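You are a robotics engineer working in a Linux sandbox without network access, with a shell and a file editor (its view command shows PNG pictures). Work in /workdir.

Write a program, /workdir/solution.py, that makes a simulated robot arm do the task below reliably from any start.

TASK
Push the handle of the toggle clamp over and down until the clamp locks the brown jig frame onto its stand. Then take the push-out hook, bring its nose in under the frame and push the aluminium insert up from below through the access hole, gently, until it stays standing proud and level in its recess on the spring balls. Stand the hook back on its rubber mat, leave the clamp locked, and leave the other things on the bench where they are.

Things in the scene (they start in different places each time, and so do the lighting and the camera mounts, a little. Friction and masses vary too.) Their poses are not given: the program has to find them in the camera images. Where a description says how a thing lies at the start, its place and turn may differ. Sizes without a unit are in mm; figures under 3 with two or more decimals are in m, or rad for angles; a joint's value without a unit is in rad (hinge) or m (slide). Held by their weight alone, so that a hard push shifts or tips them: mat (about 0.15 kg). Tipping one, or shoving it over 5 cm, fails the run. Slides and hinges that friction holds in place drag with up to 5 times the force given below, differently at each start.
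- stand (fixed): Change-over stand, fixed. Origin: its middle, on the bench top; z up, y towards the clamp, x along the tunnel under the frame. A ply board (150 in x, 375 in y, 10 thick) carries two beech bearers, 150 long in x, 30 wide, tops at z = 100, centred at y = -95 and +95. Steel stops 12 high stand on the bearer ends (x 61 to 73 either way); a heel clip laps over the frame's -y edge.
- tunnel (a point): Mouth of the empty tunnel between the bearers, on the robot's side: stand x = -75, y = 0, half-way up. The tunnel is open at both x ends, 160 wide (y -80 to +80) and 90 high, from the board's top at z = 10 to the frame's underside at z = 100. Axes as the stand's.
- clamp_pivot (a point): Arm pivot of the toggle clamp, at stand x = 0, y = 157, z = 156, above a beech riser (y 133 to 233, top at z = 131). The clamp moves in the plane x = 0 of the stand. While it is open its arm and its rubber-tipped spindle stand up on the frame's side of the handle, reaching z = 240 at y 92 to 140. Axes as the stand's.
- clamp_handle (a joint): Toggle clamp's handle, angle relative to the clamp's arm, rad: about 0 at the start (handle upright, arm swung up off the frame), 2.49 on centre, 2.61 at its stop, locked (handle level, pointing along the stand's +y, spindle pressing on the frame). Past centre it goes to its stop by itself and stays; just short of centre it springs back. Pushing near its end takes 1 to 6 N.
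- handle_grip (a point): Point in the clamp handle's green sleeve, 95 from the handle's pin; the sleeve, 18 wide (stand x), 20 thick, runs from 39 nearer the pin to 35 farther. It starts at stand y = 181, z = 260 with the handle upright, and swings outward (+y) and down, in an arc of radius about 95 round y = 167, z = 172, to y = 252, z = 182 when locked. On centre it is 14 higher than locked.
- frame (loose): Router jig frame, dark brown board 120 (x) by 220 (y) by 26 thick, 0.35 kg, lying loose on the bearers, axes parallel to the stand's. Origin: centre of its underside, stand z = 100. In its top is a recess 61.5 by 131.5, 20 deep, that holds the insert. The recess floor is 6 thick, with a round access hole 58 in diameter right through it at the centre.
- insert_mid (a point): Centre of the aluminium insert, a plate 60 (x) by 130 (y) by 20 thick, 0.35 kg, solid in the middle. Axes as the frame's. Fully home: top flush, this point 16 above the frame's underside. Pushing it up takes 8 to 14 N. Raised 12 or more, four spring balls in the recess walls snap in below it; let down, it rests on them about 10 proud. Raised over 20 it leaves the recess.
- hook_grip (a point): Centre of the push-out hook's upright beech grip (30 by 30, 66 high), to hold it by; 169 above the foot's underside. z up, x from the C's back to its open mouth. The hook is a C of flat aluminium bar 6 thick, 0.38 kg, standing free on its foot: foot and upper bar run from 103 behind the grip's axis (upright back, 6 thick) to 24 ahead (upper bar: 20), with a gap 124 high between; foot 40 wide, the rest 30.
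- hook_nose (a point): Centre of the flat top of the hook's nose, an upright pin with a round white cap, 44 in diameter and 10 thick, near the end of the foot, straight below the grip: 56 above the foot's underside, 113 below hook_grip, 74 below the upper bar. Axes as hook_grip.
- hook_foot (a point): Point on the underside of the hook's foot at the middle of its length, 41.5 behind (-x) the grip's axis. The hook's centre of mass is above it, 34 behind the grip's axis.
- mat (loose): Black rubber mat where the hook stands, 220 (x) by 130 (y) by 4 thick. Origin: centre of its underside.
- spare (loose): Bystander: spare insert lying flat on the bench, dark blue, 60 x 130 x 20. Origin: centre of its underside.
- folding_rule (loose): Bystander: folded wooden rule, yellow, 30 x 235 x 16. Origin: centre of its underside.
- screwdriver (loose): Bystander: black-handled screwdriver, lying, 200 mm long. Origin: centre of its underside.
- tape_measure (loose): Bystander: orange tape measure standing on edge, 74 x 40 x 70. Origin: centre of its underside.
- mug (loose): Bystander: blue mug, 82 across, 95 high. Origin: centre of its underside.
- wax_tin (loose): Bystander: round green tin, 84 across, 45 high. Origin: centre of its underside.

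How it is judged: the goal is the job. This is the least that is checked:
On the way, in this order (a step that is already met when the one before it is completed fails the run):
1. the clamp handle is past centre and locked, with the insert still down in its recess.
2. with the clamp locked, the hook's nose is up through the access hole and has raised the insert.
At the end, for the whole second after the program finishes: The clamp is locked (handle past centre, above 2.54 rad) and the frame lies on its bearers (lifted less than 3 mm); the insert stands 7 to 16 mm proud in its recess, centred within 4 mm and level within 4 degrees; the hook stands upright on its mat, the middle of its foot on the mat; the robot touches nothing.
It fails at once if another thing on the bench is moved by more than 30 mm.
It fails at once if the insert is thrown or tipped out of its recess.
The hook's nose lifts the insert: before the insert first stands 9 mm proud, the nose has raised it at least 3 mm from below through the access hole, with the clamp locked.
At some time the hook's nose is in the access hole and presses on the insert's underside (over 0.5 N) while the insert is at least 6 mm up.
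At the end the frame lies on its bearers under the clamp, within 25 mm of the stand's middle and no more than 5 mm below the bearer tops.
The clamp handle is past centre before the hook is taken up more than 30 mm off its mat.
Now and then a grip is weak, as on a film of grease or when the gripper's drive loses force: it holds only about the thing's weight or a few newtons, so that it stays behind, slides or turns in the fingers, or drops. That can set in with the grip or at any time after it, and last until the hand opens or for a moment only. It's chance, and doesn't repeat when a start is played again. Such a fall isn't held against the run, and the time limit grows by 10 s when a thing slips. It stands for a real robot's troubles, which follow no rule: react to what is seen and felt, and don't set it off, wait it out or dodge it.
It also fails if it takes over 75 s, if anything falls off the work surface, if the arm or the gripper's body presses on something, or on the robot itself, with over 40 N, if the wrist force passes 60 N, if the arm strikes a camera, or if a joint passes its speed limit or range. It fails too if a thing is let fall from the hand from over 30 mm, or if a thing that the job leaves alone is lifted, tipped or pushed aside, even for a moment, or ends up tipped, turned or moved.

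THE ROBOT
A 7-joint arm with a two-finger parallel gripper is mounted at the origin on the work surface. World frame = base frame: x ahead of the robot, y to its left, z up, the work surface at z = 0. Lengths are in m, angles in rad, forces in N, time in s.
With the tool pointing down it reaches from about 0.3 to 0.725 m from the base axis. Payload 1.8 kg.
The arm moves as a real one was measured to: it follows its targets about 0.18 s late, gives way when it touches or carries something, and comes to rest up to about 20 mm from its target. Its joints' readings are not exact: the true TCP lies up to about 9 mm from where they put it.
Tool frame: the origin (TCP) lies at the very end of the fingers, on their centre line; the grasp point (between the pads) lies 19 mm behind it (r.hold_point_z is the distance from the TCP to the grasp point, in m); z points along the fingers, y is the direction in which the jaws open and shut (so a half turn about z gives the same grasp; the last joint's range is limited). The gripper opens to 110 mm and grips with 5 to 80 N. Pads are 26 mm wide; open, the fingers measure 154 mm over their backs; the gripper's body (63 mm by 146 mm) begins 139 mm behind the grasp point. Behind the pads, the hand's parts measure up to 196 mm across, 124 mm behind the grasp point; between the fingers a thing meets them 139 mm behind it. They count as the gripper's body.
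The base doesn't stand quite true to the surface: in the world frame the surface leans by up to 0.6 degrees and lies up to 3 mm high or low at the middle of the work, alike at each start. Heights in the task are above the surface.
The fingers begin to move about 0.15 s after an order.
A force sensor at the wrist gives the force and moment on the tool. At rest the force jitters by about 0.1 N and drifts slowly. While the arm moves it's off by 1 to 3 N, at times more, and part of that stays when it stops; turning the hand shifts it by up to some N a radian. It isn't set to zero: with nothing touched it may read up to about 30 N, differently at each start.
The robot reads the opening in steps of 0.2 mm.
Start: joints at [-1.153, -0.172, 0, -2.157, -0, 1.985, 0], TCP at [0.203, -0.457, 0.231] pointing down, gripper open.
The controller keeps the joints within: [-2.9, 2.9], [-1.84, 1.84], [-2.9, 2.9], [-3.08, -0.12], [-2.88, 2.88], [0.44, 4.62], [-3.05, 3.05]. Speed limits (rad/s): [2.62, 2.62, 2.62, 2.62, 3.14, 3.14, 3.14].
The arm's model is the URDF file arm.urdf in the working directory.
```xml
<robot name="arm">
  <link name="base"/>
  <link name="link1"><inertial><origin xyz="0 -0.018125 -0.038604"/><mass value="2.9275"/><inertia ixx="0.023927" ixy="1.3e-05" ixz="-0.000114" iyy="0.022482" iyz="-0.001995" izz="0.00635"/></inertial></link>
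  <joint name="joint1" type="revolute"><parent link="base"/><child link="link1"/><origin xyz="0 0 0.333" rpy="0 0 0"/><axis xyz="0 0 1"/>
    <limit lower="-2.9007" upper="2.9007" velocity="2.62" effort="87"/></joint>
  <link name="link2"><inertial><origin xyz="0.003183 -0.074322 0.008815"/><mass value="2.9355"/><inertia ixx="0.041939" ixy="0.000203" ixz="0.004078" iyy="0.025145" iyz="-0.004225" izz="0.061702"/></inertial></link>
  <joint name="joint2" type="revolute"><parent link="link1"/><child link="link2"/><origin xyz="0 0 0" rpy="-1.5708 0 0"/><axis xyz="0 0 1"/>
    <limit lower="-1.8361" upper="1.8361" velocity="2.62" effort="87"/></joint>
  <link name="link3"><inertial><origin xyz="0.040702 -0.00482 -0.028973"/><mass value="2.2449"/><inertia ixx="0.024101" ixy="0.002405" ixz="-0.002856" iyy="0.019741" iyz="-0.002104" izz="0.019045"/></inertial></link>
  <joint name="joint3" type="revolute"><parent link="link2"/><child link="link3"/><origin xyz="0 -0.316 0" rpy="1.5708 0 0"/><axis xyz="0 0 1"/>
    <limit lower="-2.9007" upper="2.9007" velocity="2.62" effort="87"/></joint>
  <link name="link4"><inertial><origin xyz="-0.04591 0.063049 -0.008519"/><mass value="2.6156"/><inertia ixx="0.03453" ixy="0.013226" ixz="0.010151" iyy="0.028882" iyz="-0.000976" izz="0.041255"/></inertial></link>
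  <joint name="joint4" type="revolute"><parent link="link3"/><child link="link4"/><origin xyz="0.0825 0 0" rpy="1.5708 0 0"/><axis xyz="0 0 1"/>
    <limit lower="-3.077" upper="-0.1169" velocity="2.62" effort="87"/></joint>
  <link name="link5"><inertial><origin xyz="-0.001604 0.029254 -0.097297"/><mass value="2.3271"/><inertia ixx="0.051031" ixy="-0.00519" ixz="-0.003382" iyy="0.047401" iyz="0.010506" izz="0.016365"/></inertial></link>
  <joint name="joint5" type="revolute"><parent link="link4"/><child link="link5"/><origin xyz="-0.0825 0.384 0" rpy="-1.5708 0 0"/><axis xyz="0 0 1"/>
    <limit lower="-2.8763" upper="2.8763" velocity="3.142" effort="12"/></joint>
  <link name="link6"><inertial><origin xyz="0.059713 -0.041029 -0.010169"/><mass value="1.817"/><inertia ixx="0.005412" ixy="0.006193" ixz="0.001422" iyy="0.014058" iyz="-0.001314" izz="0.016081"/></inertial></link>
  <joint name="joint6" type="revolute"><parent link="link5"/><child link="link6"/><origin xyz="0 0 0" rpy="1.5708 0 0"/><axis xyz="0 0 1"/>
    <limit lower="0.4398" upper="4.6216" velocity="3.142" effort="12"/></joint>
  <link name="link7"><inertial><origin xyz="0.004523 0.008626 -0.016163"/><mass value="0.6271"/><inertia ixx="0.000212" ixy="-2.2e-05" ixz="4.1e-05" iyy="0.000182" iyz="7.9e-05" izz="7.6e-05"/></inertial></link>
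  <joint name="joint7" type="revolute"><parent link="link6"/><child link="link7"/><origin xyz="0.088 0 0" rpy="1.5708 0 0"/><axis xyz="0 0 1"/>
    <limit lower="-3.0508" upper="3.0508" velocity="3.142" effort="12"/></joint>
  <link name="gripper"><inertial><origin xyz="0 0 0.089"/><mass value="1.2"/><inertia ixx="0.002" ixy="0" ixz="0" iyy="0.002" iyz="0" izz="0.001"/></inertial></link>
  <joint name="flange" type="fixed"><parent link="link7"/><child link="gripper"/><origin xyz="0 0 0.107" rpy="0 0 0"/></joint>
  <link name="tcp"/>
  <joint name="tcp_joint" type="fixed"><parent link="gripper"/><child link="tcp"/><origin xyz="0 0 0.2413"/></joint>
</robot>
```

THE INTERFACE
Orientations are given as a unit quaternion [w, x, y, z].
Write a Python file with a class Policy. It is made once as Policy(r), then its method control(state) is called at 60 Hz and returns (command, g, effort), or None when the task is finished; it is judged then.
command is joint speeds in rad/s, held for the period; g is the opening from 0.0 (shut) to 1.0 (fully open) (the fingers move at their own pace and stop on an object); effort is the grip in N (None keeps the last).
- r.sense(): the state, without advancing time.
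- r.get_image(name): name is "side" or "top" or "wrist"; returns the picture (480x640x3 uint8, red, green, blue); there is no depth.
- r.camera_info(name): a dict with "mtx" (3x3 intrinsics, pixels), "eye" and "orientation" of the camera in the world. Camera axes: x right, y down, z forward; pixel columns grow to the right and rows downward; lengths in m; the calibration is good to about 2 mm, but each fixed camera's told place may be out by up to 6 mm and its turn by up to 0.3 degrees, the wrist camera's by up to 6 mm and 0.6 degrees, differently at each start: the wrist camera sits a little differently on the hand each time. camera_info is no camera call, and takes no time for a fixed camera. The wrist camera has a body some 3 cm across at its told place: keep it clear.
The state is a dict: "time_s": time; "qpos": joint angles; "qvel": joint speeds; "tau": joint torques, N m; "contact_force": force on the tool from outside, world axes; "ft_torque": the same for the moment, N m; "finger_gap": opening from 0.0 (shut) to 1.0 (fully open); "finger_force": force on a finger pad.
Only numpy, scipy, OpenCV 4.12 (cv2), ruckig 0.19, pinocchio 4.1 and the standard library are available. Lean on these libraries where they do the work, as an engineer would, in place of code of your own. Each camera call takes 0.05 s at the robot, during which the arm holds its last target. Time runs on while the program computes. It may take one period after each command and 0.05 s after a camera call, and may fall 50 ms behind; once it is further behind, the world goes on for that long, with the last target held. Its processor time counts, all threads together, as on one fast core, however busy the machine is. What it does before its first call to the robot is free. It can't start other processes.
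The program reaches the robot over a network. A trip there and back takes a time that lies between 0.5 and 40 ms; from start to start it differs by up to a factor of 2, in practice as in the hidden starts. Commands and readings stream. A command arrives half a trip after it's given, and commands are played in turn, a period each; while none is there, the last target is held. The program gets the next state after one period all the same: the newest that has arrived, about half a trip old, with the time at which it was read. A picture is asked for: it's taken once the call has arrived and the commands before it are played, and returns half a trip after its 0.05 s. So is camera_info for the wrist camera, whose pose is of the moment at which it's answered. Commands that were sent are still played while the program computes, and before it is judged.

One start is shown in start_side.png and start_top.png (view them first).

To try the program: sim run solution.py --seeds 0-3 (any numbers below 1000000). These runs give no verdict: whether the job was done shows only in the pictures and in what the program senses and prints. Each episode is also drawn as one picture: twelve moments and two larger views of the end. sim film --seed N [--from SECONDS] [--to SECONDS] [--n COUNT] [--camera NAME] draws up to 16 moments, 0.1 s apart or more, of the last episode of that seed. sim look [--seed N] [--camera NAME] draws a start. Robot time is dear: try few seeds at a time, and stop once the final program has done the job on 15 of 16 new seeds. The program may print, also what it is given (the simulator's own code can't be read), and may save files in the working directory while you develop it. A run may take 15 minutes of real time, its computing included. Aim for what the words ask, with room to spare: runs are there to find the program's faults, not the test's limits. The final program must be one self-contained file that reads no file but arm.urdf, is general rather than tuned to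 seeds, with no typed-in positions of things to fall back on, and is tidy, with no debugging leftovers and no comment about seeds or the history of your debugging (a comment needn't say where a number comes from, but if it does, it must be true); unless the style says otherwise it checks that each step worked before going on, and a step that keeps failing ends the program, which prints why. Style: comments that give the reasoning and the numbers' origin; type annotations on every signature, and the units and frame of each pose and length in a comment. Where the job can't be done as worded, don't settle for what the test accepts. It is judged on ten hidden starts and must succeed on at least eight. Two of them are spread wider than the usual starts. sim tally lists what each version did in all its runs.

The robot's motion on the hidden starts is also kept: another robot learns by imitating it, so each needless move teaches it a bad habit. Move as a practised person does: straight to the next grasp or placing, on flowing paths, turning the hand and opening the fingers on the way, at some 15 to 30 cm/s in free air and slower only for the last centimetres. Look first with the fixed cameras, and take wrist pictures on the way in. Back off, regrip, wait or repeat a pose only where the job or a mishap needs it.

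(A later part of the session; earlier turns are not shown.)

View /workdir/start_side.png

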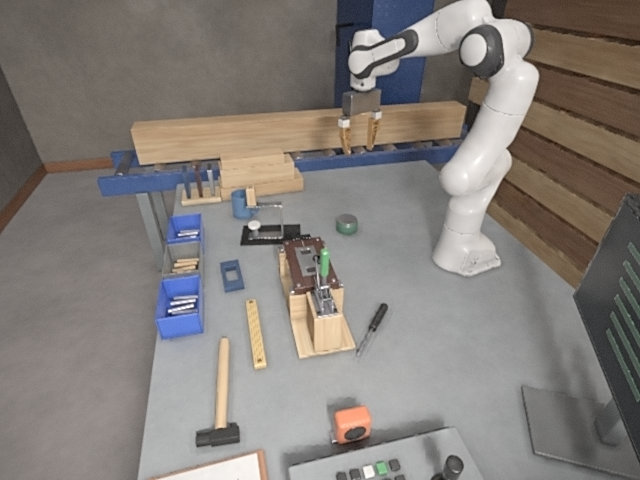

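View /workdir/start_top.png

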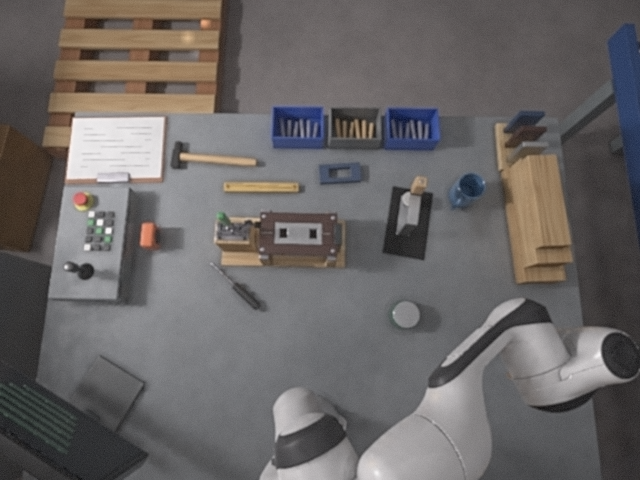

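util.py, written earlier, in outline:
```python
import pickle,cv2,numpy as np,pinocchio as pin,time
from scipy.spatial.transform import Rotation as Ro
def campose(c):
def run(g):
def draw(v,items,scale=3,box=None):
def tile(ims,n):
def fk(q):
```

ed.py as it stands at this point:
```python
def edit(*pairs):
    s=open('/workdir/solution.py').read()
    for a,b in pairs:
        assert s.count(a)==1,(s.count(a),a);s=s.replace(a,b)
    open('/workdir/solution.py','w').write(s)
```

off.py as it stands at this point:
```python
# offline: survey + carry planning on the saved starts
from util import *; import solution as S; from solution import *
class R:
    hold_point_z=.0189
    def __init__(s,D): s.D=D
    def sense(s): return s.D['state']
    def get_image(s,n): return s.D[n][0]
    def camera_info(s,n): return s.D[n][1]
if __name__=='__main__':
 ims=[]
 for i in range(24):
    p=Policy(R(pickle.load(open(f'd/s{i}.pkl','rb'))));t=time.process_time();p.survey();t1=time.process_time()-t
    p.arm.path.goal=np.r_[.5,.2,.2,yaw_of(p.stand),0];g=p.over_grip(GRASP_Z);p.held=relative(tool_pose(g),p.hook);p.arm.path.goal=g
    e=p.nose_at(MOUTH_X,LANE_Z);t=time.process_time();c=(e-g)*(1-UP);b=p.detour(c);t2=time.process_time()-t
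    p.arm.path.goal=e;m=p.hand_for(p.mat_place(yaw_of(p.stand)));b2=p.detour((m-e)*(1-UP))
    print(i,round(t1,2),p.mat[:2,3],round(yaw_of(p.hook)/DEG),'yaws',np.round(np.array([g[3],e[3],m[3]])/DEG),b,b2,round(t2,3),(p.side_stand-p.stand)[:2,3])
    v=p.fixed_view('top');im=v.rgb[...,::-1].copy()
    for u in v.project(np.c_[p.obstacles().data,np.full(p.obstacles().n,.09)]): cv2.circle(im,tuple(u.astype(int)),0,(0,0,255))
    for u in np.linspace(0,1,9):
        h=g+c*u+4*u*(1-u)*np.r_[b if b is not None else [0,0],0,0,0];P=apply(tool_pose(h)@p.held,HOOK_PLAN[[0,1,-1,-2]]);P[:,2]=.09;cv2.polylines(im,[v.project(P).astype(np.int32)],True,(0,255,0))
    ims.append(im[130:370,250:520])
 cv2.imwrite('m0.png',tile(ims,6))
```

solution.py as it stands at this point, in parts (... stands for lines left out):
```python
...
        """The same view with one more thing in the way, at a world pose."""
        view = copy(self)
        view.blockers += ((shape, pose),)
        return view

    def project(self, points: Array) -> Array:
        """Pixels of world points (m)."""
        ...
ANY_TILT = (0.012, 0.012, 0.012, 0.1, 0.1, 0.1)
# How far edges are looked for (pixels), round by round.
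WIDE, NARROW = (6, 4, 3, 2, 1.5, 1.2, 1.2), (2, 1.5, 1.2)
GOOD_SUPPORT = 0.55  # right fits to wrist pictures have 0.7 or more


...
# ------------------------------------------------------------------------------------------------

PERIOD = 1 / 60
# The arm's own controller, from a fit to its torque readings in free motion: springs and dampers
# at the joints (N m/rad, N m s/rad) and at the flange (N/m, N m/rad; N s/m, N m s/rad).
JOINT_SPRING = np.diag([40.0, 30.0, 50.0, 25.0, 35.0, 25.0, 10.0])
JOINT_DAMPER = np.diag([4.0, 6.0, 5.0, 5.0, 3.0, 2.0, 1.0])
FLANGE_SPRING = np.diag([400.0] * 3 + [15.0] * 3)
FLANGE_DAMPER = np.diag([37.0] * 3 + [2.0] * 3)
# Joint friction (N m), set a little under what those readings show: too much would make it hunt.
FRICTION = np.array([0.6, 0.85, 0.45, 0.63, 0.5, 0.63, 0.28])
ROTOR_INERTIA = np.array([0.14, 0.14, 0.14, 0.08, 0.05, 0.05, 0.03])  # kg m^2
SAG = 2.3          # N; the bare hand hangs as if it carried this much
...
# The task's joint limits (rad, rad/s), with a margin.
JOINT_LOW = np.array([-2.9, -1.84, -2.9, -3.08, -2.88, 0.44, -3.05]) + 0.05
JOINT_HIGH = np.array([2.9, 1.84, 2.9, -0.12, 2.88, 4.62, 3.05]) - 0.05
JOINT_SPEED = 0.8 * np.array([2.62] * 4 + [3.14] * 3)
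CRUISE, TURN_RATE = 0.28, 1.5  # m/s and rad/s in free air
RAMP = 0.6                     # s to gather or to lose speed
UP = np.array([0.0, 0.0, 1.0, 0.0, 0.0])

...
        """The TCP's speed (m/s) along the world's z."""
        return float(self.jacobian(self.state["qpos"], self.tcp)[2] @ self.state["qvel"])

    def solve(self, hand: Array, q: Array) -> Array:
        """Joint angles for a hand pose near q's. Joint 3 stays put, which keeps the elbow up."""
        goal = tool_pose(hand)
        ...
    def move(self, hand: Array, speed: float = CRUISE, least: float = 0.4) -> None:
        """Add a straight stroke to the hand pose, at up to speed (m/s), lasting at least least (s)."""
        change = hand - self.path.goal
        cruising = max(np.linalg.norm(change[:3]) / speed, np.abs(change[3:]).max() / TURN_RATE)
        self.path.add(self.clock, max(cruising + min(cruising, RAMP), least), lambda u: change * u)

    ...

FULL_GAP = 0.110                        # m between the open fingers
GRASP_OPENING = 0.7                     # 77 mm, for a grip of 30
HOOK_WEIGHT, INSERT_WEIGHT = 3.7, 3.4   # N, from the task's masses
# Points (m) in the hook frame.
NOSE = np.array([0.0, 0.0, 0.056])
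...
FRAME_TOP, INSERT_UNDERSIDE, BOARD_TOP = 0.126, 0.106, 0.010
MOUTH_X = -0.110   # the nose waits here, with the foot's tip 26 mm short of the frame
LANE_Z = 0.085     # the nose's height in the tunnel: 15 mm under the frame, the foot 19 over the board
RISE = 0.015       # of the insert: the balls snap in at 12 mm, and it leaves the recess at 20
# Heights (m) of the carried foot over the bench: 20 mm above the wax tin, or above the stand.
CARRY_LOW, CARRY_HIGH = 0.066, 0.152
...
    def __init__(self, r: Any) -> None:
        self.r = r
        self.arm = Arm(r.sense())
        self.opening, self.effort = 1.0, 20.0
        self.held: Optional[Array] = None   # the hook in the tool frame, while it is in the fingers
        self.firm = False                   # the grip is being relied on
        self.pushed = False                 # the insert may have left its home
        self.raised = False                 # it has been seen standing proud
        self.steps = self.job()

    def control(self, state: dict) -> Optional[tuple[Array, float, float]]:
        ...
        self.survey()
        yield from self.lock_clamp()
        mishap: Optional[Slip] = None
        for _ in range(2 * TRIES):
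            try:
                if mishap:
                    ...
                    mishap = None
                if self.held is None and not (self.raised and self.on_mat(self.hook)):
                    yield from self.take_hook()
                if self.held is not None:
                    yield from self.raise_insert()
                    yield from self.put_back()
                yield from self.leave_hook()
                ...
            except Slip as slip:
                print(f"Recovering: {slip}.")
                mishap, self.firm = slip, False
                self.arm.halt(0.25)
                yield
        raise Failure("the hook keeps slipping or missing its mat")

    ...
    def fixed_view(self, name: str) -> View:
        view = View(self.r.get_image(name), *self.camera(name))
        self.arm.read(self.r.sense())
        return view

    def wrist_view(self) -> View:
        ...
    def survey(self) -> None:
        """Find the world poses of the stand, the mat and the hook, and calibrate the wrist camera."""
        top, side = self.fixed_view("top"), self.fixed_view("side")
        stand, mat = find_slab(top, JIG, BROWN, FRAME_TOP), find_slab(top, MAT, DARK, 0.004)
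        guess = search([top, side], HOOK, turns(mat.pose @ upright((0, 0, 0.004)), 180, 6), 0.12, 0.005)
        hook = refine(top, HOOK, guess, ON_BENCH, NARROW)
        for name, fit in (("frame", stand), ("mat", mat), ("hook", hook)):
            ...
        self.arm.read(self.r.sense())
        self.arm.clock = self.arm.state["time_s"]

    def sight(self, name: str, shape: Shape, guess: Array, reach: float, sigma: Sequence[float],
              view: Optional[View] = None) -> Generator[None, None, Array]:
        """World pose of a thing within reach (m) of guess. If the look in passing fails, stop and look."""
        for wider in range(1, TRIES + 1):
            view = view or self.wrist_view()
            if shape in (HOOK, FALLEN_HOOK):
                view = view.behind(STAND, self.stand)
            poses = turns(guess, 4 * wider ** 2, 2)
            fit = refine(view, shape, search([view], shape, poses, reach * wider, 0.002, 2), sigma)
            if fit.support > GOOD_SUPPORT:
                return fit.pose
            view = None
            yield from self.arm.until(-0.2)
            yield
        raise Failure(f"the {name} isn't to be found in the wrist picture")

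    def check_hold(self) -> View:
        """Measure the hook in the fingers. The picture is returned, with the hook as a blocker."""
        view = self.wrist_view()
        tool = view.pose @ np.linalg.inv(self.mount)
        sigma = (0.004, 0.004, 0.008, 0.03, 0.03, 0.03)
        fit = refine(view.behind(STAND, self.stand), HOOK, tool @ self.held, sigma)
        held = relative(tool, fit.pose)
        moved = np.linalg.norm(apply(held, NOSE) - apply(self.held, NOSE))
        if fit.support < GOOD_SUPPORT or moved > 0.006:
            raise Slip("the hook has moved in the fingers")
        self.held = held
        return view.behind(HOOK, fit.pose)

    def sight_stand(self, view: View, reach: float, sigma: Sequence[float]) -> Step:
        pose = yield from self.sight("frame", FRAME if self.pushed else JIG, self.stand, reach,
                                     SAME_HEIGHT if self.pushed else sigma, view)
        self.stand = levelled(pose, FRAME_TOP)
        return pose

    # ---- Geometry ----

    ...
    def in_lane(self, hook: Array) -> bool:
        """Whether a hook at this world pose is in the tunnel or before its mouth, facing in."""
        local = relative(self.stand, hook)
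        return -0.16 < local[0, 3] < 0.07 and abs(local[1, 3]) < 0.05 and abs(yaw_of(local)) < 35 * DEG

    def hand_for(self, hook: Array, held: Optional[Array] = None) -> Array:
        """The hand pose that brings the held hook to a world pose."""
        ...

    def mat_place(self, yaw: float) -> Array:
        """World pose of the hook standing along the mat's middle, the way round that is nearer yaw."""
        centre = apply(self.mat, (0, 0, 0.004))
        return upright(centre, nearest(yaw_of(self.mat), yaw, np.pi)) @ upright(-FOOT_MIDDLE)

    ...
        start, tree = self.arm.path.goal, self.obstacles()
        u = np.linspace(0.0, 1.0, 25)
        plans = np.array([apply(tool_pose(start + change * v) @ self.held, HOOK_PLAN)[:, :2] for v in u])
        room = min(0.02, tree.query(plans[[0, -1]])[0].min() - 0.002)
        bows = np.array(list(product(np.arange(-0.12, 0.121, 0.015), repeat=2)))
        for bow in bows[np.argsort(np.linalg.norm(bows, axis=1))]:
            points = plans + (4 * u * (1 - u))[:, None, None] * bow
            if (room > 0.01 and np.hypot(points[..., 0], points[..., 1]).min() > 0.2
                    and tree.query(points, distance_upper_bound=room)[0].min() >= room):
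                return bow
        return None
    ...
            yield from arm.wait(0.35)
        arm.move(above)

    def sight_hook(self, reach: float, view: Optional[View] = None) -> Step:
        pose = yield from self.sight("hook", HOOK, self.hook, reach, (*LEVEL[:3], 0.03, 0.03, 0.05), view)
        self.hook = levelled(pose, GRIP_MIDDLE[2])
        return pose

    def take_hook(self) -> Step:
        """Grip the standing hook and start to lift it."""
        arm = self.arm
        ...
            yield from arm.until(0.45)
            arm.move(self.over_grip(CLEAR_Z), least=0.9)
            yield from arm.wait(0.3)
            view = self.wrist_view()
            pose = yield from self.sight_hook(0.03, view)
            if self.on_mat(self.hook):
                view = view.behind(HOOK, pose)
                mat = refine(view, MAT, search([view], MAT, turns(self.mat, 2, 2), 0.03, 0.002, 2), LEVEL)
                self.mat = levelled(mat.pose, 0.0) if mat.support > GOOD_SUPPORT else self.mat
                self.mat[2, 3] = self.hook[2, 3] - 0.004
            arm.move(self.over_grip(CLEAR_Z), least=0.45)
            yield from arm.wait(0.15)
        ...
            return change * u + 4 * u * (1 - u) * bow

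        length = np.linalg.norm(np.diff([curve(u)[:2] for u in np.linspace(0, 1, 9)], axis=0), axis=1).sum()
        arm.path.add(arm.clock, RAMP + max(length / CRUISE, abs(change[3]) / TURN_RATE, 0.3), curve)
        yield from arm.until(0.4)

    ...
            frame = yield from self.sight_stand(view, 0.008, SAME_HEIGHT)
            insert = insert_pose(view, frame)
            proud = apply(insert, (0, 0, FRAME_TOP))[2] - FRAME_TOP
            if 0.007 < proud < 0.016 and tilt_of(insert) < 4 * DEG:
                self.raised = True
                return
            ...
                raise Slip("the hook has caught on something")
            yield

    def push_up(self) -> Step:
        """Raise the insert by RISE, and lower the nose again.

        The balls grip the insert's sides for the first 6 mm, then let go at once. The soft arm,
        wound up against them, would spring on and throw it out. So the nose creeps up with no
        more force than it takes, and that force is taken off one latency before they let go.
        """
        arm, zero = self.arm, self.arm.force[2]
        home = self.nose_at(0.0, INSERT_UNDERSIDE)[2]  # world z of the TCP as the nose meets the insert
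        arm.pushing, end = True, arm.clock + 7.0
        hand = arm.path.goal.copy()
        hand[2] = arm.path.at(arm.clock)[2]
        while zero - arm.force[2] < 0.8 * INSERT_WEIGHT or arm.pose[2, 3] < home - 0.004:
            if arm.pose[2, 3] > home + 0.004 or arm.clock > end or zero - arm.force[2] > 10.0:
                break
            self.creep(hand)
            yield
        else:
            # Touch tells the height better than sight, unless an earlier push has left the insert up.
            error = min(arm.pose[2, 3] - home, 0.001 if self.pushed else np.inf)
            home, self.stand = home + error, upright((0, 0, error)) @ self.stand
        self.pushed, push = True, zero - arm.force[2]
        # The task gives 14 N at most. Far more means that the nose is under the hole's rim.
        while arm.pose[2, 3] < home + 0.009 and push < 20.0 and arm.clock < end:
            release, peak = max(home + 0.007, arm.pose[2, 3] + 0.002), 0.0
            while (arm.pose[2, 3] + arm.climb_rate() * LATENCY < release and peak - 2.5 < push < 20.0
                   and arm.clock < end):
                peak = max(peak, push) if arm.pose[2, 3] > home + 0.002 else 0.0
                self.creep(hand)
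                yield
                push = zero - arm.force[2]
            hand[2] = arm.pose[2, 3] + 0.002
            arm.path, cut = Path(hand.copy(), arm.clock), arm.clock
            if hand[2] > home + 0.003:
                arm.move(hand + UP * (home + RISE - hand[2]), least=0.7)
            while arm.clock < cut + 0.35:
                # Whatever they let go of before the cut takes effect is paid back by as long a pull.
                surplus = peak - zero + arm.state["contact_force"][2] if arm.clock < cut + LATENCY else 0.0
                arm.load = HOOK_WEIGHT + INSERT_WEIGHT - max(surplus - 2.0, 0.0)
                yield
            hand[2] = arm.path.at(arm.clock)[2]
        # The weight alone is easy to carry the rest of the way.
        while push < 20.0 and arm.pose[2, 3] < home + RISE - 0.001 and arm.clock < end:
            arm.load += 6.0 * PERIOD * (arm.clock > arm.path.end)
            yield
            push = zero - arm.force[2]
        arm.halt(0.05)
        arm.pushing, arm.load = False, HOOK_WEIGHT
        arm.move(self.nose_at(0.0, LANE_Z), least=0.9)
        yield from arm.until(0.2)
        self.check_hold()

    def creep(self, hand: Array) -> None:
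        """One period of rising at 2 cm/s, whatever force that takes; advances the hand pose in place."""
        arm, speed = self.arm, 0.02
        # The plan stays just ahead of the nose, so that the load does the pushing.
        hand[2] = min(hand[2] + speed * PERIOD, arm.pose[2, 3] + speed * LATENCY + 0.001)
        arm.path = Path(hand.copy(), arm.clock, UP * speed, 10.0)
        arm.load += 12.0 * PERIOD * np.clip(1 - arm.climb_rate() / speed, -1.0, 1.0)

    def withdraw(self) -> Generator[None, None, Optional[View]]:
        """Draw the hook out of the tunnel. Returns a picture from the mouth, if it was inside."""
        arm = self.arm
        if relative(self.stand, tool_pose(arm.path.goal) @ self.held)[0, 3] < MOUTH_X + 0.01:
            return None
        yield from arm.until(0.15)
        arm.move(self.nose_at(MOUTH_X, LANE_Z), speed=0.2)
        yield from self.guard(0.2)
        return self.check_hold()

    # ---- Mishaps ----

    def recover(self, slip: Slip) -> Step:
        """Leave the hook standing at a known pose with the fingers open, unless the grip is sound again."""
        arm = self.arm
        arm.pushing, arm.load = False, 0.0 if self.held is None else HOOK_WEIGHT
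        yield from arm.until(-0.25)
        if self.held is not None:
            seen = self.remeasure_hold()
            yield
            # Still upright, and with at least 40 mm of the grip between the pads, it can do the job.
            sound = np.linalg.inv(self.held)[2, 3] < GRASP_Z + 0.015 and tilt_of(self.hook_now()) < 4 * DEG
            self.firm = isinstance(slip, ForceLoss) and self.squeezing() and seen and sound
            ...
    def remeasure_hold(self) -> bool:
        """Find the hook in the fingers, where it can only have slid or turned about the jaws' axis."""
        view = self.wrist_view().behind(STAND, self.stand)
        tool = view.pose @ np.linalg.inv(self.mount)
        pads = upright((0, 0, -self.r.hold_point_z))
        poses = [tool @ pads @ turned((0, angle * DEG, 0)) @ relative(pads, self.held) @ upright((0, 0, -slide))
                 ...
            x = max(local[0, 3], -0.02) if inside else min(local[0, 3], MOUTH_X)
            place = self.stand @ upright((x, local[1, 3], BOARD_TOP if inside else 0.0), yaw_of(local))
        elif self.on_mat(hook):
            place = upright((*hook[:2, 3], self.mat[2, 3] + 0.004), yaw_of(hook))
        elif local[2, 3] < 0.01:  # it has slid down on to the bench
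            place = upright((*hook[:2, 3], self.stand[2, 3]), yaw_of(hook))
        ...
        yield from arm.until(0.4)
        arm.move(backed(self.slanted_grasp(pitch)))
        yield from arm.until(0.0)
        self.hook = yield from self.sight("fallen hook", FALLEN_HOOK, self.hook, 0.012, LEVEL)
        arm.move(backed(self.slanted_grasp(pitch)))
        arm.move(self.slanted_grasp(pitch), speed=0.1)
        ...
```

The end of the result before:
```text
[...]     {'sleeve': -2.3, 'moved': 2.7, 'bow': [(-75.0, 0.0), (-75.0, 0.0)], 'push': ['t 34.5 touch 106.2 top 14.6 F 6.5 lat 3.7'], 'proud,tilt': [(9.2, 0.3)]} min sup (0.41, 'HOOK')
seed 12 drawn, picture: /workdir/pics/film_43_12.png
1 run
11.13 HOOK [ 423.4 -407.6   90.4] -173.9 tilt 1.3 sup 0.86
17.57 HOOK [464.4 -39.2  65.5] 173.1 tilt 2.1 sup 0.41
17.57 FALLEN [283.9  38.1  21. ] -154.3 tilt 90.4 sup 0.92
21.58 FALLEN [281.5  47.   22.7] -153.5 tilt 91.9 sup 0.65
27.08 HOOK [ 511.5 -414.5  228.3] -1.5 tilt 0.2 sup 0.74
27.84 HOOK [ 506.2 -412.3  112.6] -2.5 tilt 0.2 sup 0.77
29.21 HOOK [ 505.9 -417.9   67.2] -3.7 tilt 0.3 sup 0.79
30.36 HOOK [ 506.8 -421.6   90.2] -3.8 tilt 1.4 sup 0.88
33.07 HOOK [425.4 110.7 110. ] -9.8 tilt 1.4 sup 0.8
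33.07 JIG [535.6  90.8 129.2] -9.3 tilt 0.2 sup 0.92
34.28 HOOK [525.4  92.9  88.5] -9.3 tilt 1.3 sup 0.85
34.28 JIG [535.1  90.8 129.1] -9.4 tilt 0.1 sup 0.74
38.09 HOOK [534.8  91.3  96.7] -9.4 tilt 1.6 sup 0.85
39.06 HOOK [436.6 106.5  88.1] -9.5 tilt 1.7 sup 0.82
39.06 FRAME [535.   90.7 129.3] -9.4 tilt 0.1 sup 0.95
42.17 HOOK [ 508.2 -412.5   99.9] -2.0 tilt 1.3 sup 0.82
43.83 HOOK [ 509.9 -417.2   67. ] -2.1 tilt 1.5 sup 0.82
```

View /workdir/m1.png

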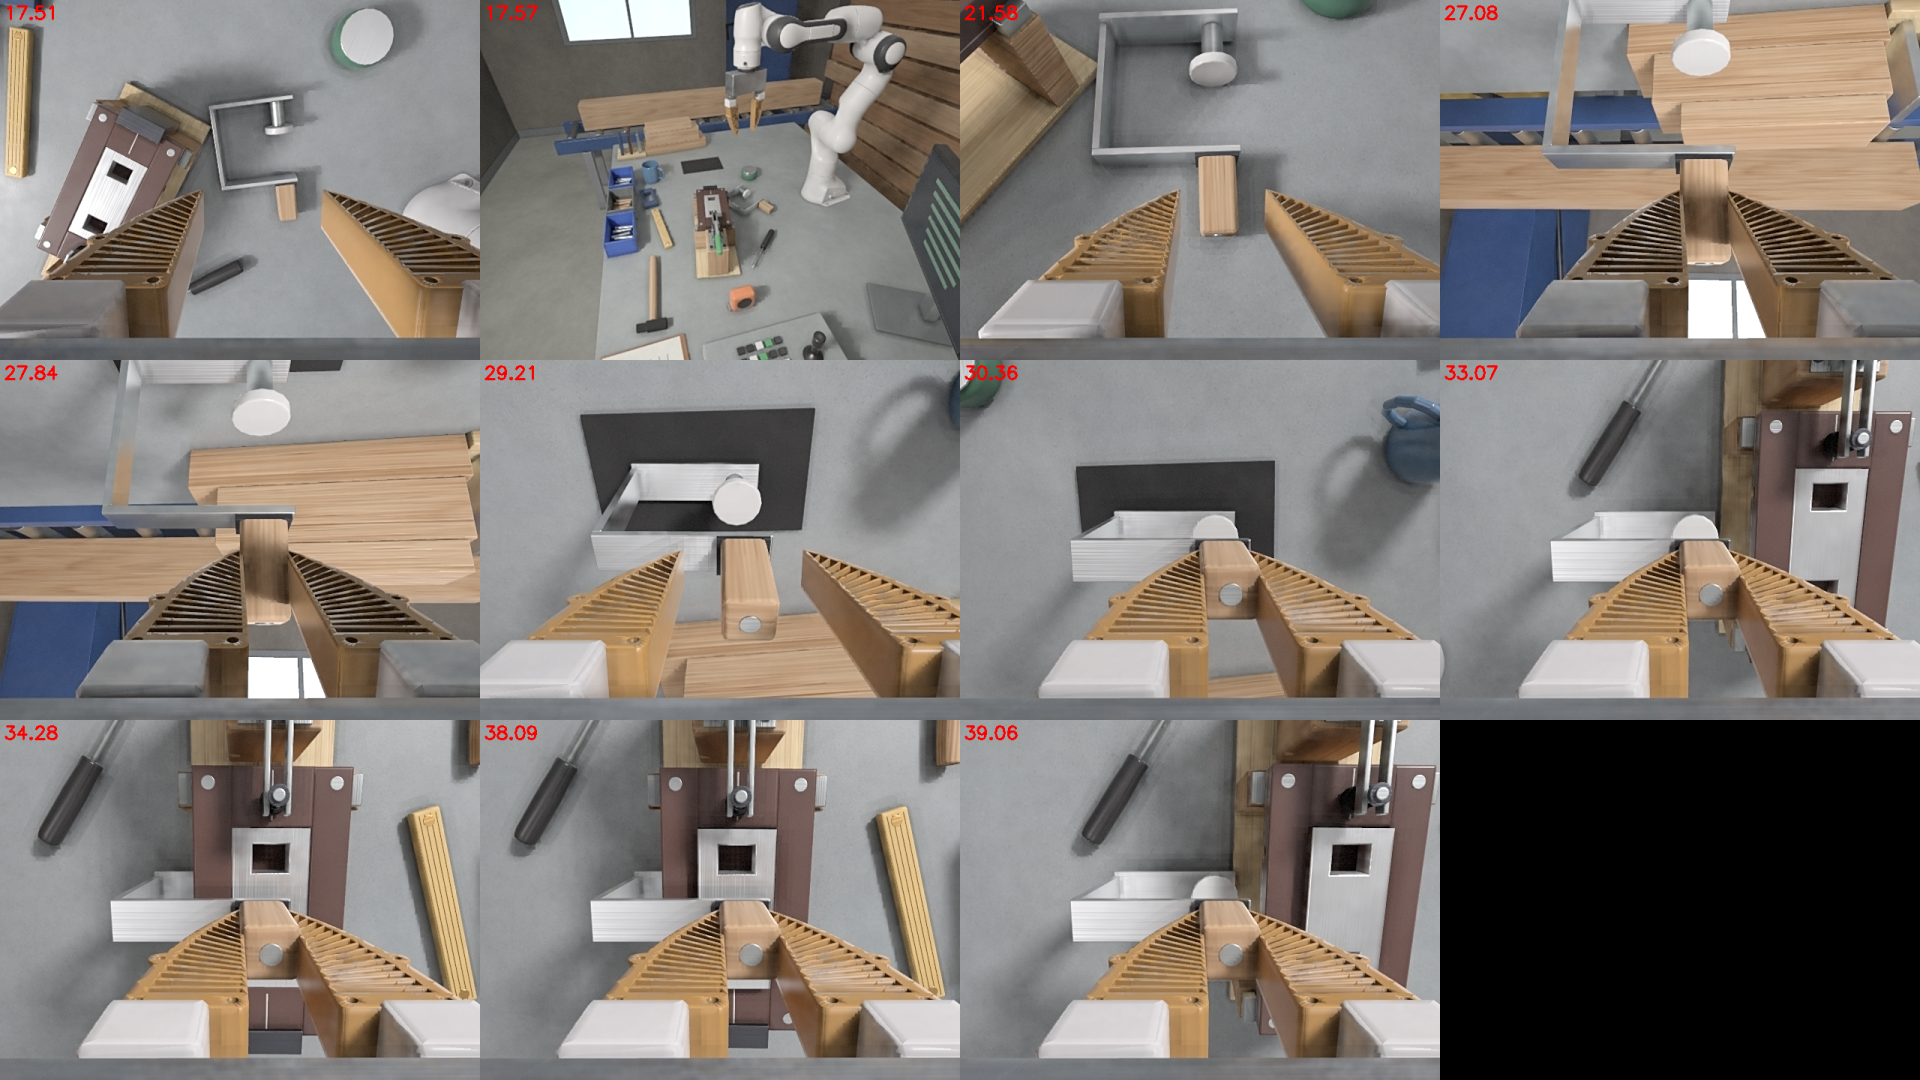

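```bash
cd /workdir; cat > pn.py <<'E'
from util import *
import sys
P=[]
for s in sys.argv[1:]:
    L=pickle.load(open(f'd/r{s}.pkl','rb'))['log'];i=[k for k,l in enumerate(L) if l['load'][2]>5][-1];L=L[i-170:i+80]
    N=np.array([(np.linalg.inv(L[150]['stand'])@fk(l['st']['qpos'])@L[150]['held']@[0,0,.056,1])[:3] for l in L])*1e3
    P.append((s+' x y (z-106)/3',np.clip(np.c_[N[:,:2],(N[:,2]-106)/3],-7,7)))
plot(np.arange(250)/60,P,'m0.png')
E
python3 pn.py 12n 12a 8a 7a 6a
```

View /workdir/m0.png

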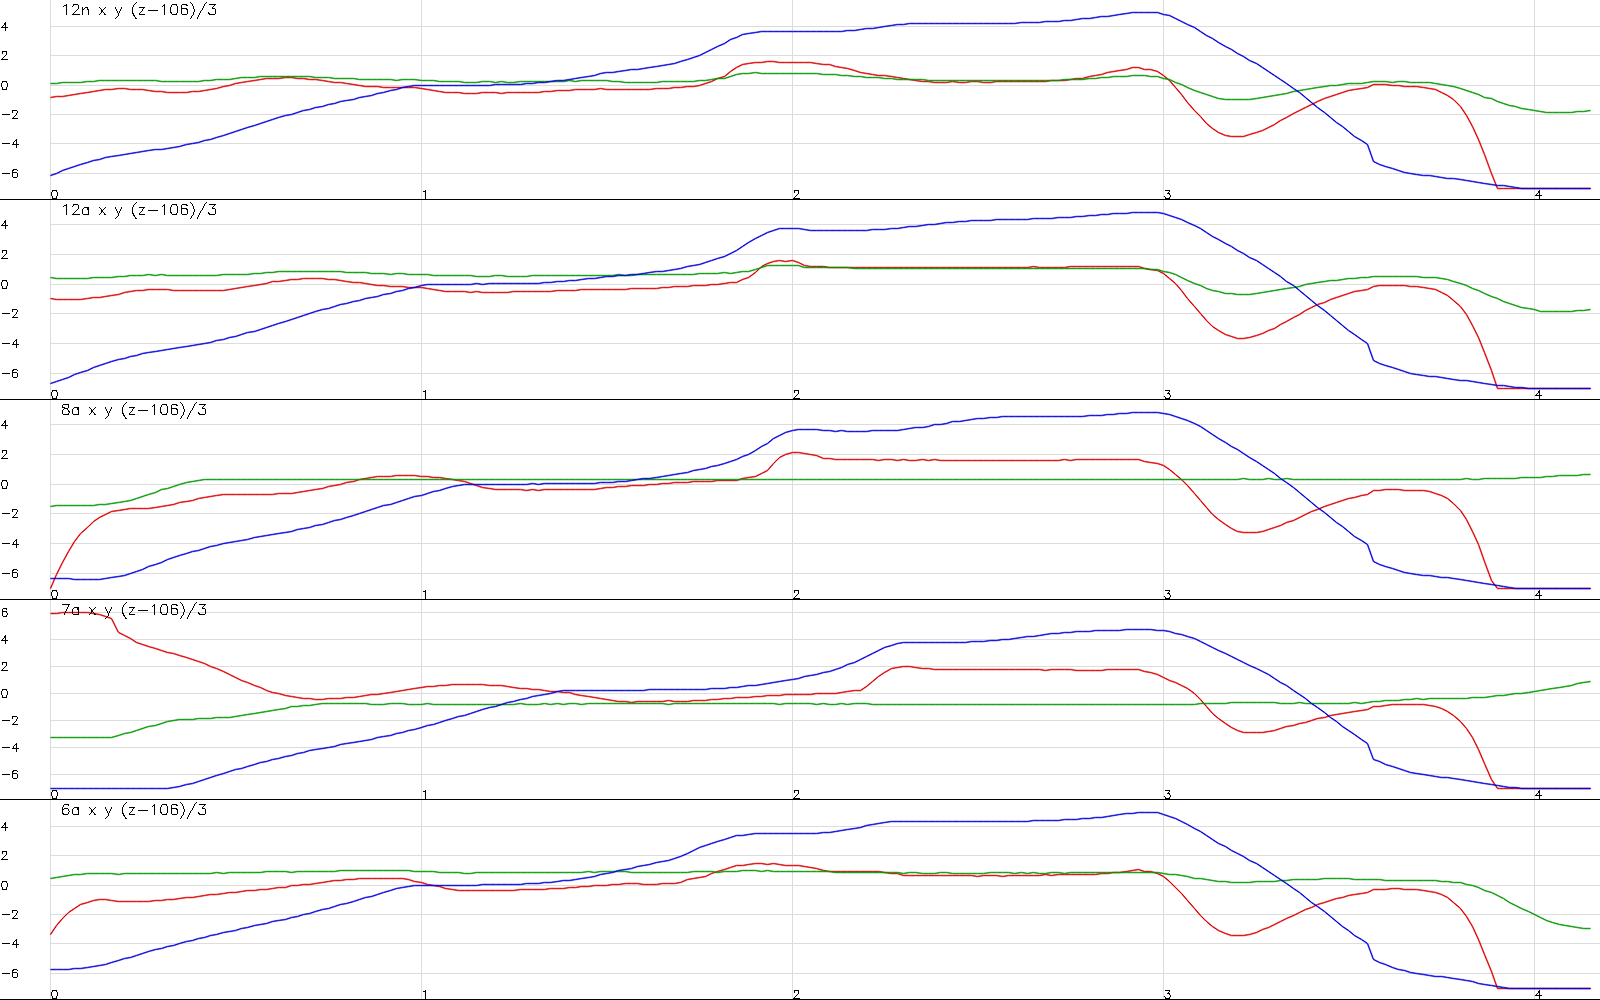

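```bash
cd /workdir; python3 - <<'E'
from ed import edit
s=open('solution.py').read()
a=s.index("    def push_up(self)");b=s.index("    def withdraw(self)")
s=s[:a]+'''    def push_up(self) -> Step:
        """Raise the insert by about RISE, and lower the nose again."""
        arm = self.arm
        zero, end = arm.force[2], arm.clock + 7.0

        def may_push() -> bool:
            # The task gives 14 N at most. Far more means that the nose is under the hole's rim.
            return zero - arm.force[2] < 20.0 and arm.clock < end

        arm.pushing = True
        home = yield from self.touch_insert(zero, may_push)
        self.pushed = True
        while arm.pose[2, 3] < home + 0.009 and may_push():
            yield from self.pass_balls(home, zero, may_push)
        # The weight alone is easy to carry the rest of the way.
        while arm.height_soon() < home + RISE - 0.0015 and may_push():
            arm.load += 6.0 * PERIOD * (arm.clock > arm.path.end)
            yield
        arm.halt(0.05)
        arm.pushing, arm.load = False, HOOK_WEIGHT + INSERT_WEIGHT
        arm.move(self.nose_at(0.0, LANE_Z), least=0.9)
        while arm.height_soon() > home + 0.010 and arm.clock < arm.path.end:  # then it rests on the balls
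            yield
        arm.load = HOOK_WEIGHT
        yield from arm.until(0.2)
        self.check_hold()

    def touch_insert(self, zero: float, may_push: Callable[[], bool]) -> Generator[None, None, float]:
        """Creep up to the insert. Returns the world z (m) of the TCP with the nose at its home.

        zero: the wrist's force reading (N, world z) with the hook hanging free.
        """
        arm = self.arm
        home = self.nose_at(0.0, INSERT_UNDERSIDE)[2]
        while arm.pose[2, 3] < home + 0.004 and may_push():
            if zero - arm.force[2] > 0.8 * INSERT_WEIGHT and arm.pose[2, 3] > home - 0.004:
                # Touch tells the height better than sight, unless an earlier push has left the insert up.
                error = min(arm.pose[2, 3] - home, 0.001 if self.pushed else np.inf)
                self.stand = upright((0, 0, error)) @ self.stand
                return home + error
            self.creep()
            yield
        return home

    def pass_balls(self, home: float, zero: float, may_push: Callable[[], bool]) -> Step:
        """Push the insert out of the balls' grip. home and zero: see touch_insert.

        The wrist force shows that they grip its sides for the first 6 mm, then let go at once. The
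        soft arm, wound up against them, would spring on and throw it out. So the nose creeps up with
        no more force than it takes, and that force is cut one latency before they let go.
        """
        arm, peak = self.arm, 0.0
        release = max(home + 0.007, arm.pose[2, 3] + 0.002)
        while arm.height_soon() < release and may_push():
            if arm.pose[2, 3] > home + 0.002:
                peak = max(peak, zero - arm.force[2])
                if zero - arm.force[2] < peak - 2.5:  # they have let go early
                    break
            self.creep()
            yield
        hand, cut = arm.path.at(arm.clock), arm.clock
        hand[2] = arm.pose[2, 3] + 0.002
        arm.path = Path(hand, cut)
        if hand[2] > home + 0.003:
            arm.move(hand + UP * (home + RISE - hand[2]), least=0.7)
        while arm.clock < cut + 0.35:
            # What they let go of before the cut takes effect is paid back by an equal pull.
            freed = peak - (zero - arm.state["contact_force"][2]) if arm.clock < cut + LATENCY else 0.0
            arm.load = HOOK_WEIGHT + INSERT_WEIGHT - max(freed - 2.0, 0.0)
            yield

    def creep(self) -> None:
        """One period of rising at 2 cm/s, with whatever force that takes."""
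        arm, speed = self.arm, 0.02
        hand = arm.path.goal.copy()
        # The plan stays just ahead of the nose, so that the load does the pushing.
        hand[2] = min(arm.path.at(arm.clock)[2], arm.pose[2, 3] + speed * LATENCY + 0.001)
        arm.path = Path(hand, arm.clock, UP * speed, 10.0)
        arm.load += 12.0 * PERIOD * np.clip(1 - arm.climb_rate() / speed, -1.0, 1.0)

'''+s[b:]
s=s.replace('''        hand[2] = min(arm.path.at(arm.clock)[2], arm.pose''','''        hand[2] = min(arm.path.at(arm.clock + PERIOD)[2], arm.pose''').replace("arm.path = Path(hand, arm.clock, UP * speed, 10.0)","arm.path = Path(hand, arm.clock + PERIOD, UP * speed, 10.0)")
open('solution.py','w').write(s)
edit(('''    def solve(self''','''    def height_soon(self) -> float:
        """The world z (m) that the TCP will have when the next command takes effect."""
        return self.pose[2, 3] + self.climb_rate() * LATENCY

    def solve(self'''),
("RISE = 0.015       # of","RISE = 0.016       # of"),
("JOINT_SPEED = 0.8 *","JOINT_SPEED = 0.7 *"),
("CRUISE, TURN_RATE = 0.28, 1.5  # m/s and rad/s in free air\nRAMP = 0.6                     # s to gather or to lose speed",
 "CRUISE = 0.28                      # m/s in free air\nYAW_RATE, PITCH_RATE = 1.5, 0.7    # rad/s; pitching swings the whole wrist round the TCP\nRAMP = 0.6                         # s to gather or to lose speed"),
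("cruising = max(np.linalg.norm(change[:3]) / speed, np.abs(change[3:]).max() / TURN_RATE)","cruising = max(np.linalg.norm(change[:3]) / speed, *np.abs(change[3:]) / (YAW_RATE, PITCH_RATE))"),
("abs(change[3]) / TURN_RATE","abs(change[3]) / YAW_RATE"),
("# right fits to wrist pictures have 0.7 or more","# right fits to wrist pictures mostly have over 0.7, wrong ones under 0.5"),
("# The arm's own controller, from a fit to its torque readings in free motion: springs and dampers\n# at the joints","# The arm's own controller, as round values that match its torque readings: springs and dampers\n# at the joints"),
("# Joint friction (N m), set a little under what those readings show: too much would make it hunt.","# Joint friction (N m), set a little under what those readings show: too much would make it hunt.\n# Joint 5 hardly moves in this job; its value is a guess."),
("""                self.arm.halt(0.25)
                yield
""","""                self.arm.halt(0.25)
"""),
("for _ in range(2 * TRIES):","for _ in range(3 * TRIES):  # one fall can count twice: first the force goes, then the hook"),
("""        return -0.16 < local[0, 3] < 0.07 and abs(local[1, 3]) < 0.05 and abs(yaw_of(local)) < 35 * DEG
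""","""        x, y, z = local[:3, 3]
        return -0.16 < x < 0.07 and abs(y) < 0.05 and z < 0.1 and abs(yaw_of(local)) < 35 * DEG
"""),
("if 0.007 < proud < 0.016","if 0.007 < proud < 0.016"),
('''        room = min(0.02, tree.query(plans[[0, -1]])[0].min() - 0.002)
''','''        room = min(0.02, tree.query(plans[[0, -1]])[0].min() - 0.002)
        if room < 0.01:
            return None
        farthest = np.linalg.norm(plans[[0, -1]] - self.stand[:2, 3], axis=2).max() + 0.02
'''),
('''            if (room > 0.01 and np.hypot(points[..., 0], points[..., 1]).min() > 0.2
''','''            # Keep off the robot's base, and don't stray beyond the mat, where things aren't mapped.
            if (np.linalg.norm(points, axis=2).min() > 0.2
                    and np.linalg.norm(points - self.stand[:2, 3], axis=2).max() < farthest
'''),
('''    def sight(self, name: str, shape: Shape, guess: Array, reach: float, sigma: Sequence[float],
              view: Optional[View] = None) -> Generator[None, None, Array]:
        """World pose of a thing within reach (m) of guess. If the look in passing fails, stop and look."""
        for wider in range(1, TRIES + 1):
            view = view or self.wrist_view()
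            if shape in (HOOK, FALLEN_HOOK):
                view = view.behind(STAND, self.stand)
''','''    def tool_in(self, view: View) -> Array:
        """World pose of the tool at the moment of a wrist picture."""
        return view.pose @ np.linalg.inv(self.mount)

    def sight(self, view: View, shape: Shape, guess: Array, reach: float,
              sigma: Sequence[float]) -> Generator[None, None, Array]:
        """World pose of the frame or the hook, within reach (m) of guess.

        If the picture taken in passing doesn't show it, the arm comes to rest and looks again.
        """
        is_hook = shape in (HOOK, FALLEN_HOOK)
        for wider in range(1, TRIES + 1):
            if is_hook:
                view = view.behind(STAND, self.stand)
            elif self.held is not None:
                view = view.behind(HOOK, self.tool_in(view) @ self.held)
'''),
('''            view = None
            yield from self.arm.until(-0.2)
            yield
        raise Failure(f"the {name} isn't to be found in the wrist picture")
''','''            yield
            yield from self.arm.until(-0.2)
            view = self.wrist_view()
        if is_hook:
            raise Slip("the hook isn't where it was")
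        raise Failure("the frame isn't to be found in the wrist picture")
'''),
('''        """Measure the hook in the fingers. The picture is returned, with the hook as a blocker."""
        view = self.wrist_view()
        tool = view.pose @ np.linalg.inv(self.mount)
''','''        """Measure the hook in the fingers. The picture is returned for further use."""
        view = self.wrist_view()
        tool = self.tool_in(view)
'''),
("        return view.behind(HOOK, fit.pose)\n","        return view\n"),
("tool = view.pose @ np.linalg.inv(self.mount)\n        pads","tool = self.tool_in(view)\n        pads"),
('''    def sight_stand(self, view: View, reach: float, sigma: Sequence[float]) -> Step:
        pose = yield from self.sight("frame", FRAME if self.pushed else JIG, self.stand, reach,
                                     SAME_HEIGHT if self.pushed else sigma, view)
        self.stand = levelled(pose, FRAME_TOP)
        return pose
''','''    def sight_stand(self, view: View, reach: float, sigma: Sequence[float]) -> Generator[None, None, Array]:
        """Update the stand's world pose. Returns it as fitted, with the camera's slight tilt error."""
        # Once the insert may have moved, only the frame counts; it alone tells the height too poorly.
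        shape, sigma = (FRAME, SAME_HEIGHT) if self.pushed else (JIG, sigma)
        pose = yield from self.sight(view, shape, self.stand, reach, sigma)
        self.stand = levelled(pose, FRAME_TOP)
        return pose

    def sight_hook(self, reach: float) -> Generator[None, None, View]:
        """Update the standing hook's world pose. Returns the picture, with the hook as a blocker."""
        view = self.wrist_view()
        pose = yield from self.sight(view, HOOK, self.hook, reach, (*LEVEL[:3], 0.03, 0.03, 0.05))
        self.hook = levelled(pose, GRIP_MIDDLE[2])
        return view.behind(HOOK, pose)

    def sight_mat(self, view: View) -> None:
        """Update the mat's world pose from a picture of the hook standing on it."""
        fit = refine(view, MAT, search([view], MAT, turns(self.mat, 2, 2), 0.03, 0.002, 2), LEVEL)
        if fit.support > GOOD_SUPPORT:  # otherwise the top camera's pose is good enough for so large a mat
            self.mat = levelled(fit.pose, 0.0)
        self.mat[2, 3] = self.hook[2, 3] - MAT_TOP
'''),
('''    def sight_hook(self, reach: float, view: Optional[View] = None) -> Step:
        pose = yield from self.sight("hook", HOOK, self.hook, reach, (*LEVEL[:3], 0.03, 0.03, 0.05), view)
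        self.hook = levelled(pose, GRIP_MIDDLE[2])
        return pose

''',''),
('''            view = self.wrist_view()
            pose = yield from self.sight_hook(0.03, view)
            if self.on_mat(self.hook):
                view = view.behind(HOOK, pose)
                mat = refine(view, MAT, search([view], MAT, turns(self.mat, 2, 2), 0.03, 0.002, 2), LEVEL)
                self.mat = levelled(mat.pose, 0.0) if mat.support > GOOD_SUPPORT else self.mat
                self.mat[2, 3] = self.hook[2, 3] - 0.004
''','''            view = yield from self.sight_hook(0.03)
            if self.on_mat(self.hook):
                self.sight_mat(view)
'''),
('''self.sight("fallen hook", FALLEN_HOOK, self.hook, 0.012, LEVEL)''','''self.sight(self.wrist_view(), FALLEN_HOOK, self.hook, 0.012, LEVEL)'''),
("find_slab(top, MAT, DARK, 0.004)","find_slab(top, MAT, DARK, MAT_TOP)"),
("turns(mat.pose @ upright((0, 0, 0.004)), 180, 6), 0.12, 0.005)","turns(mat.pose @ upright((0, 0, MAT_TOP)), 180, 6), 0.12, 0.005)"),
("apply(self.mat, (0, 0, 0.004))","apply(self.mat, (0, 0, MAT_TOP))"),
("self.mat[2, 3] + 0.004), yaw","self.mat[2, 3] + MAT_TOP), yaw"),
("HOOK_WEIGHT, INSERT_WEIGHT = 3.7","MAT_TOP = 0.004                         # m, mat frame\nHOOK_WEIGHT, INSERT_WEIGHT = 3.7"),
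('''        if self.held is not None:
            seen =''','''        if self.held is not None and arm.pose[2, 3] < self.stand[2, 3] + 0.05:
            yield from self.release(self.stand[2, 3])  # it was still lying on the bench
        elif self.held is not None:
            seen ='''),
('''        self.held: Optional[Array] = None ''','''        self.stand = self.mat = self.hook = np.eye(4)  # world poses, as last seen; survey finds them
        self.held: Optional[Array] = None '''),
('''        self.held: Optional[Array] = None   # the hook in the tool frame, while it is in the fingers
        self.firm = False                   # the grip is being relied on
        self.pushed = False                 # the insert may have left its home
        self.raised = False                 # it has been seen standing proud
''','''        self.held: Optional[Array] = None              # the hook in the tool frame, while in the fingers
        self.firm = False                              # the grip is being relied on
        self.pushed = False                            # the insert may have left its home
        self.raised = False                            # it has been seen standing proud
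'''),
("self.opening, self.effort = 1.0, 20.0\n","self.opening, self.effort = 1.0, 20.0          # share of the full gap; N\n"),
)
E
python3 offpush.py; python3 off.py | cut -d' ' -f1,6-; awk 'length>110' solution.py | wc -l
```

```text
5 ['14.8(3.7s,x3.6)', '14.9(3.5s,x3.3)', '14.5(3.7s,x4.6)', '14.7(3.6s,x3.1)', '15.0(3.8s,x3.2)', '15.0(3.5s,x3.5)']
7 ['14.7(3.9s,x3.7)', '14.1(3.6s,x3.8)', '14.5(3.9s,x4.4)', '14.4(4.4s,x3.1)', '14.9(4.0s,x3.2)', '15.1(3.7s,x3.7)']
10 ['14.6(4.1s,x4.1)', '15.8(3.8s,x4.6)', '14.6(4.9s,x5.1)', '18.1(4.9s,x4.7)', '14.9(4.2s,x3.4)', '14.9(4.0s,x4.0)']
14 ['14.8(4.4s,x4.1)', '17.7(4.2s,x6.1)', '17.2(5.6s,x6.9)', '18.3(5.6s,x5.2)', '14.9(4.6s,x3.5)', '14.9(4.3s,x4.4)']
18 ['14.9(4.8s,x4.2)', '21.7(4.6s,x7.9)', '19.9(6.3s,x8.8)', '23.0(6.3s,x7.4)', '15.0(4.9s,x4.4)', '15.1(4.7s,x4.6)']
0 -8 yaws [ -98. -104. -101.] [-0.075  0.   ] [-0.075  0.   ] 0.008 [-0.0002  0.0063]
1 ] 159 yaws [-111.  103.   89.] [0. 0.] [0. 0.] 0.001 [ 0.0033 -0.0073]
2 165 yaws [-105.   78.   95.] [-0.06 -0.03] [-0.075  0.   ] 0.007 [0.0009 0.0048]
3 27 yaws [-63. -88. -74.] [-0.045  0.   ] [-0.03  0.  ] 0.004 [ 0.001  -0.0022]
4 ] 180 yaws [-90.  78.  85.] [-0.09  0.  ] [-0.105  0.   ] 0.011 [ 0.0076 -0.0054]
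5 -0.2833] 4 yaws [-86. -96. -78.] [-0.045  0.   ] [-0.045  0.   ] 0.004 [-0.0002  0.0006]
6 -177 yaws [-87.  76. 103.] [-0.045  0.   ] [-0.06   0.015] 0.004 [-0.0014  0.0007]
7 171 yaws [-99.  82.  92.] [-0.015  0.015] [-0.03  0.03] 0.002 [0.0001 0.0024]
8 5 yaws [-85. -82. -93.] [-0.015  0.   ] [-0.015  0.   ] 0.001 [-0.0038 -0.0058]
9 22 yaws [-68. -82. -80.] [-0.06  -0.015] [-0.06  0.  ] 0.006 [-0.001   0.0091]
10 14 yaws [ -76. -100.  -75.] [-0.12  0.  ] [-0.12  -0.015] 0.019 [0.006  0.0028]
11 178 yaws [-92.  77. 100.] [-0.045  0.   ] [-0.06  0.  ] 0.004 [ 0.0101 -0.0064]
12 -173 yaws [-83.  81.  88.] [-0.06  0.  ] [-0.075  0.   ] 0.005 [ 0.0015 -0.0071]
13 -0.3613] -9 yaws [-99. -97. -93.] [-0.045  0.   ] [-0.045  0.   ] 0.004 [-0.0097 -0.0104]
14 -1 yaws [-91. -79. -89.] [0. 0.] [ 0.    -0.015] 0.001 [ 0.0058 -0.0069]
15 5 yaws [ -85. -103.  -76.] [-0.06  0.  ] [-0.06  0.  ] 0.005 [-0.0012  0.0003]
16 -3 yaws [-93. -94. -73.] [-0.075  0.   ] [-0.06  0.  ] 0.008 [ 0.0055 -0.0033]
17 -164 yaws [-74.  86.  74.] [-0.03  0.  ] [-0.045  0.   ] 0.002 [ 0.0047 -0.0088]
18 ] 158 yaws [-112.   78.   73.] [-0.12 -0.09] None 0.026 [-0.0002  0.0054]
19 -15 yaws [-105. -102.  -86.] [-0.06  0.  ] [-0.06  0.03] 0.005 [ 0.0002 -0.0023]
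20 -146 yaws [-56.  91. 101.] [-0.045  0.   ] [-0.06  0.  ] 0.003 [0.0043 0.0018]
21 -166 yaws [-76.  78.  97.] [-0.045  0.   ] [-0.075  0.   ] 0.004 [-0.0121 -0.0017]
22 31 yaws [-59. -86. -80.] [-0.03  0.  ] [-0.045  0.   ] 0.002 [ 0.0016 -0.0004]
23 168 yaws [-102.   79.   86.] [-0.06  0.  ] [-0.06  0.03] 0.005 [ 0.0014 -0.0004]
2
```

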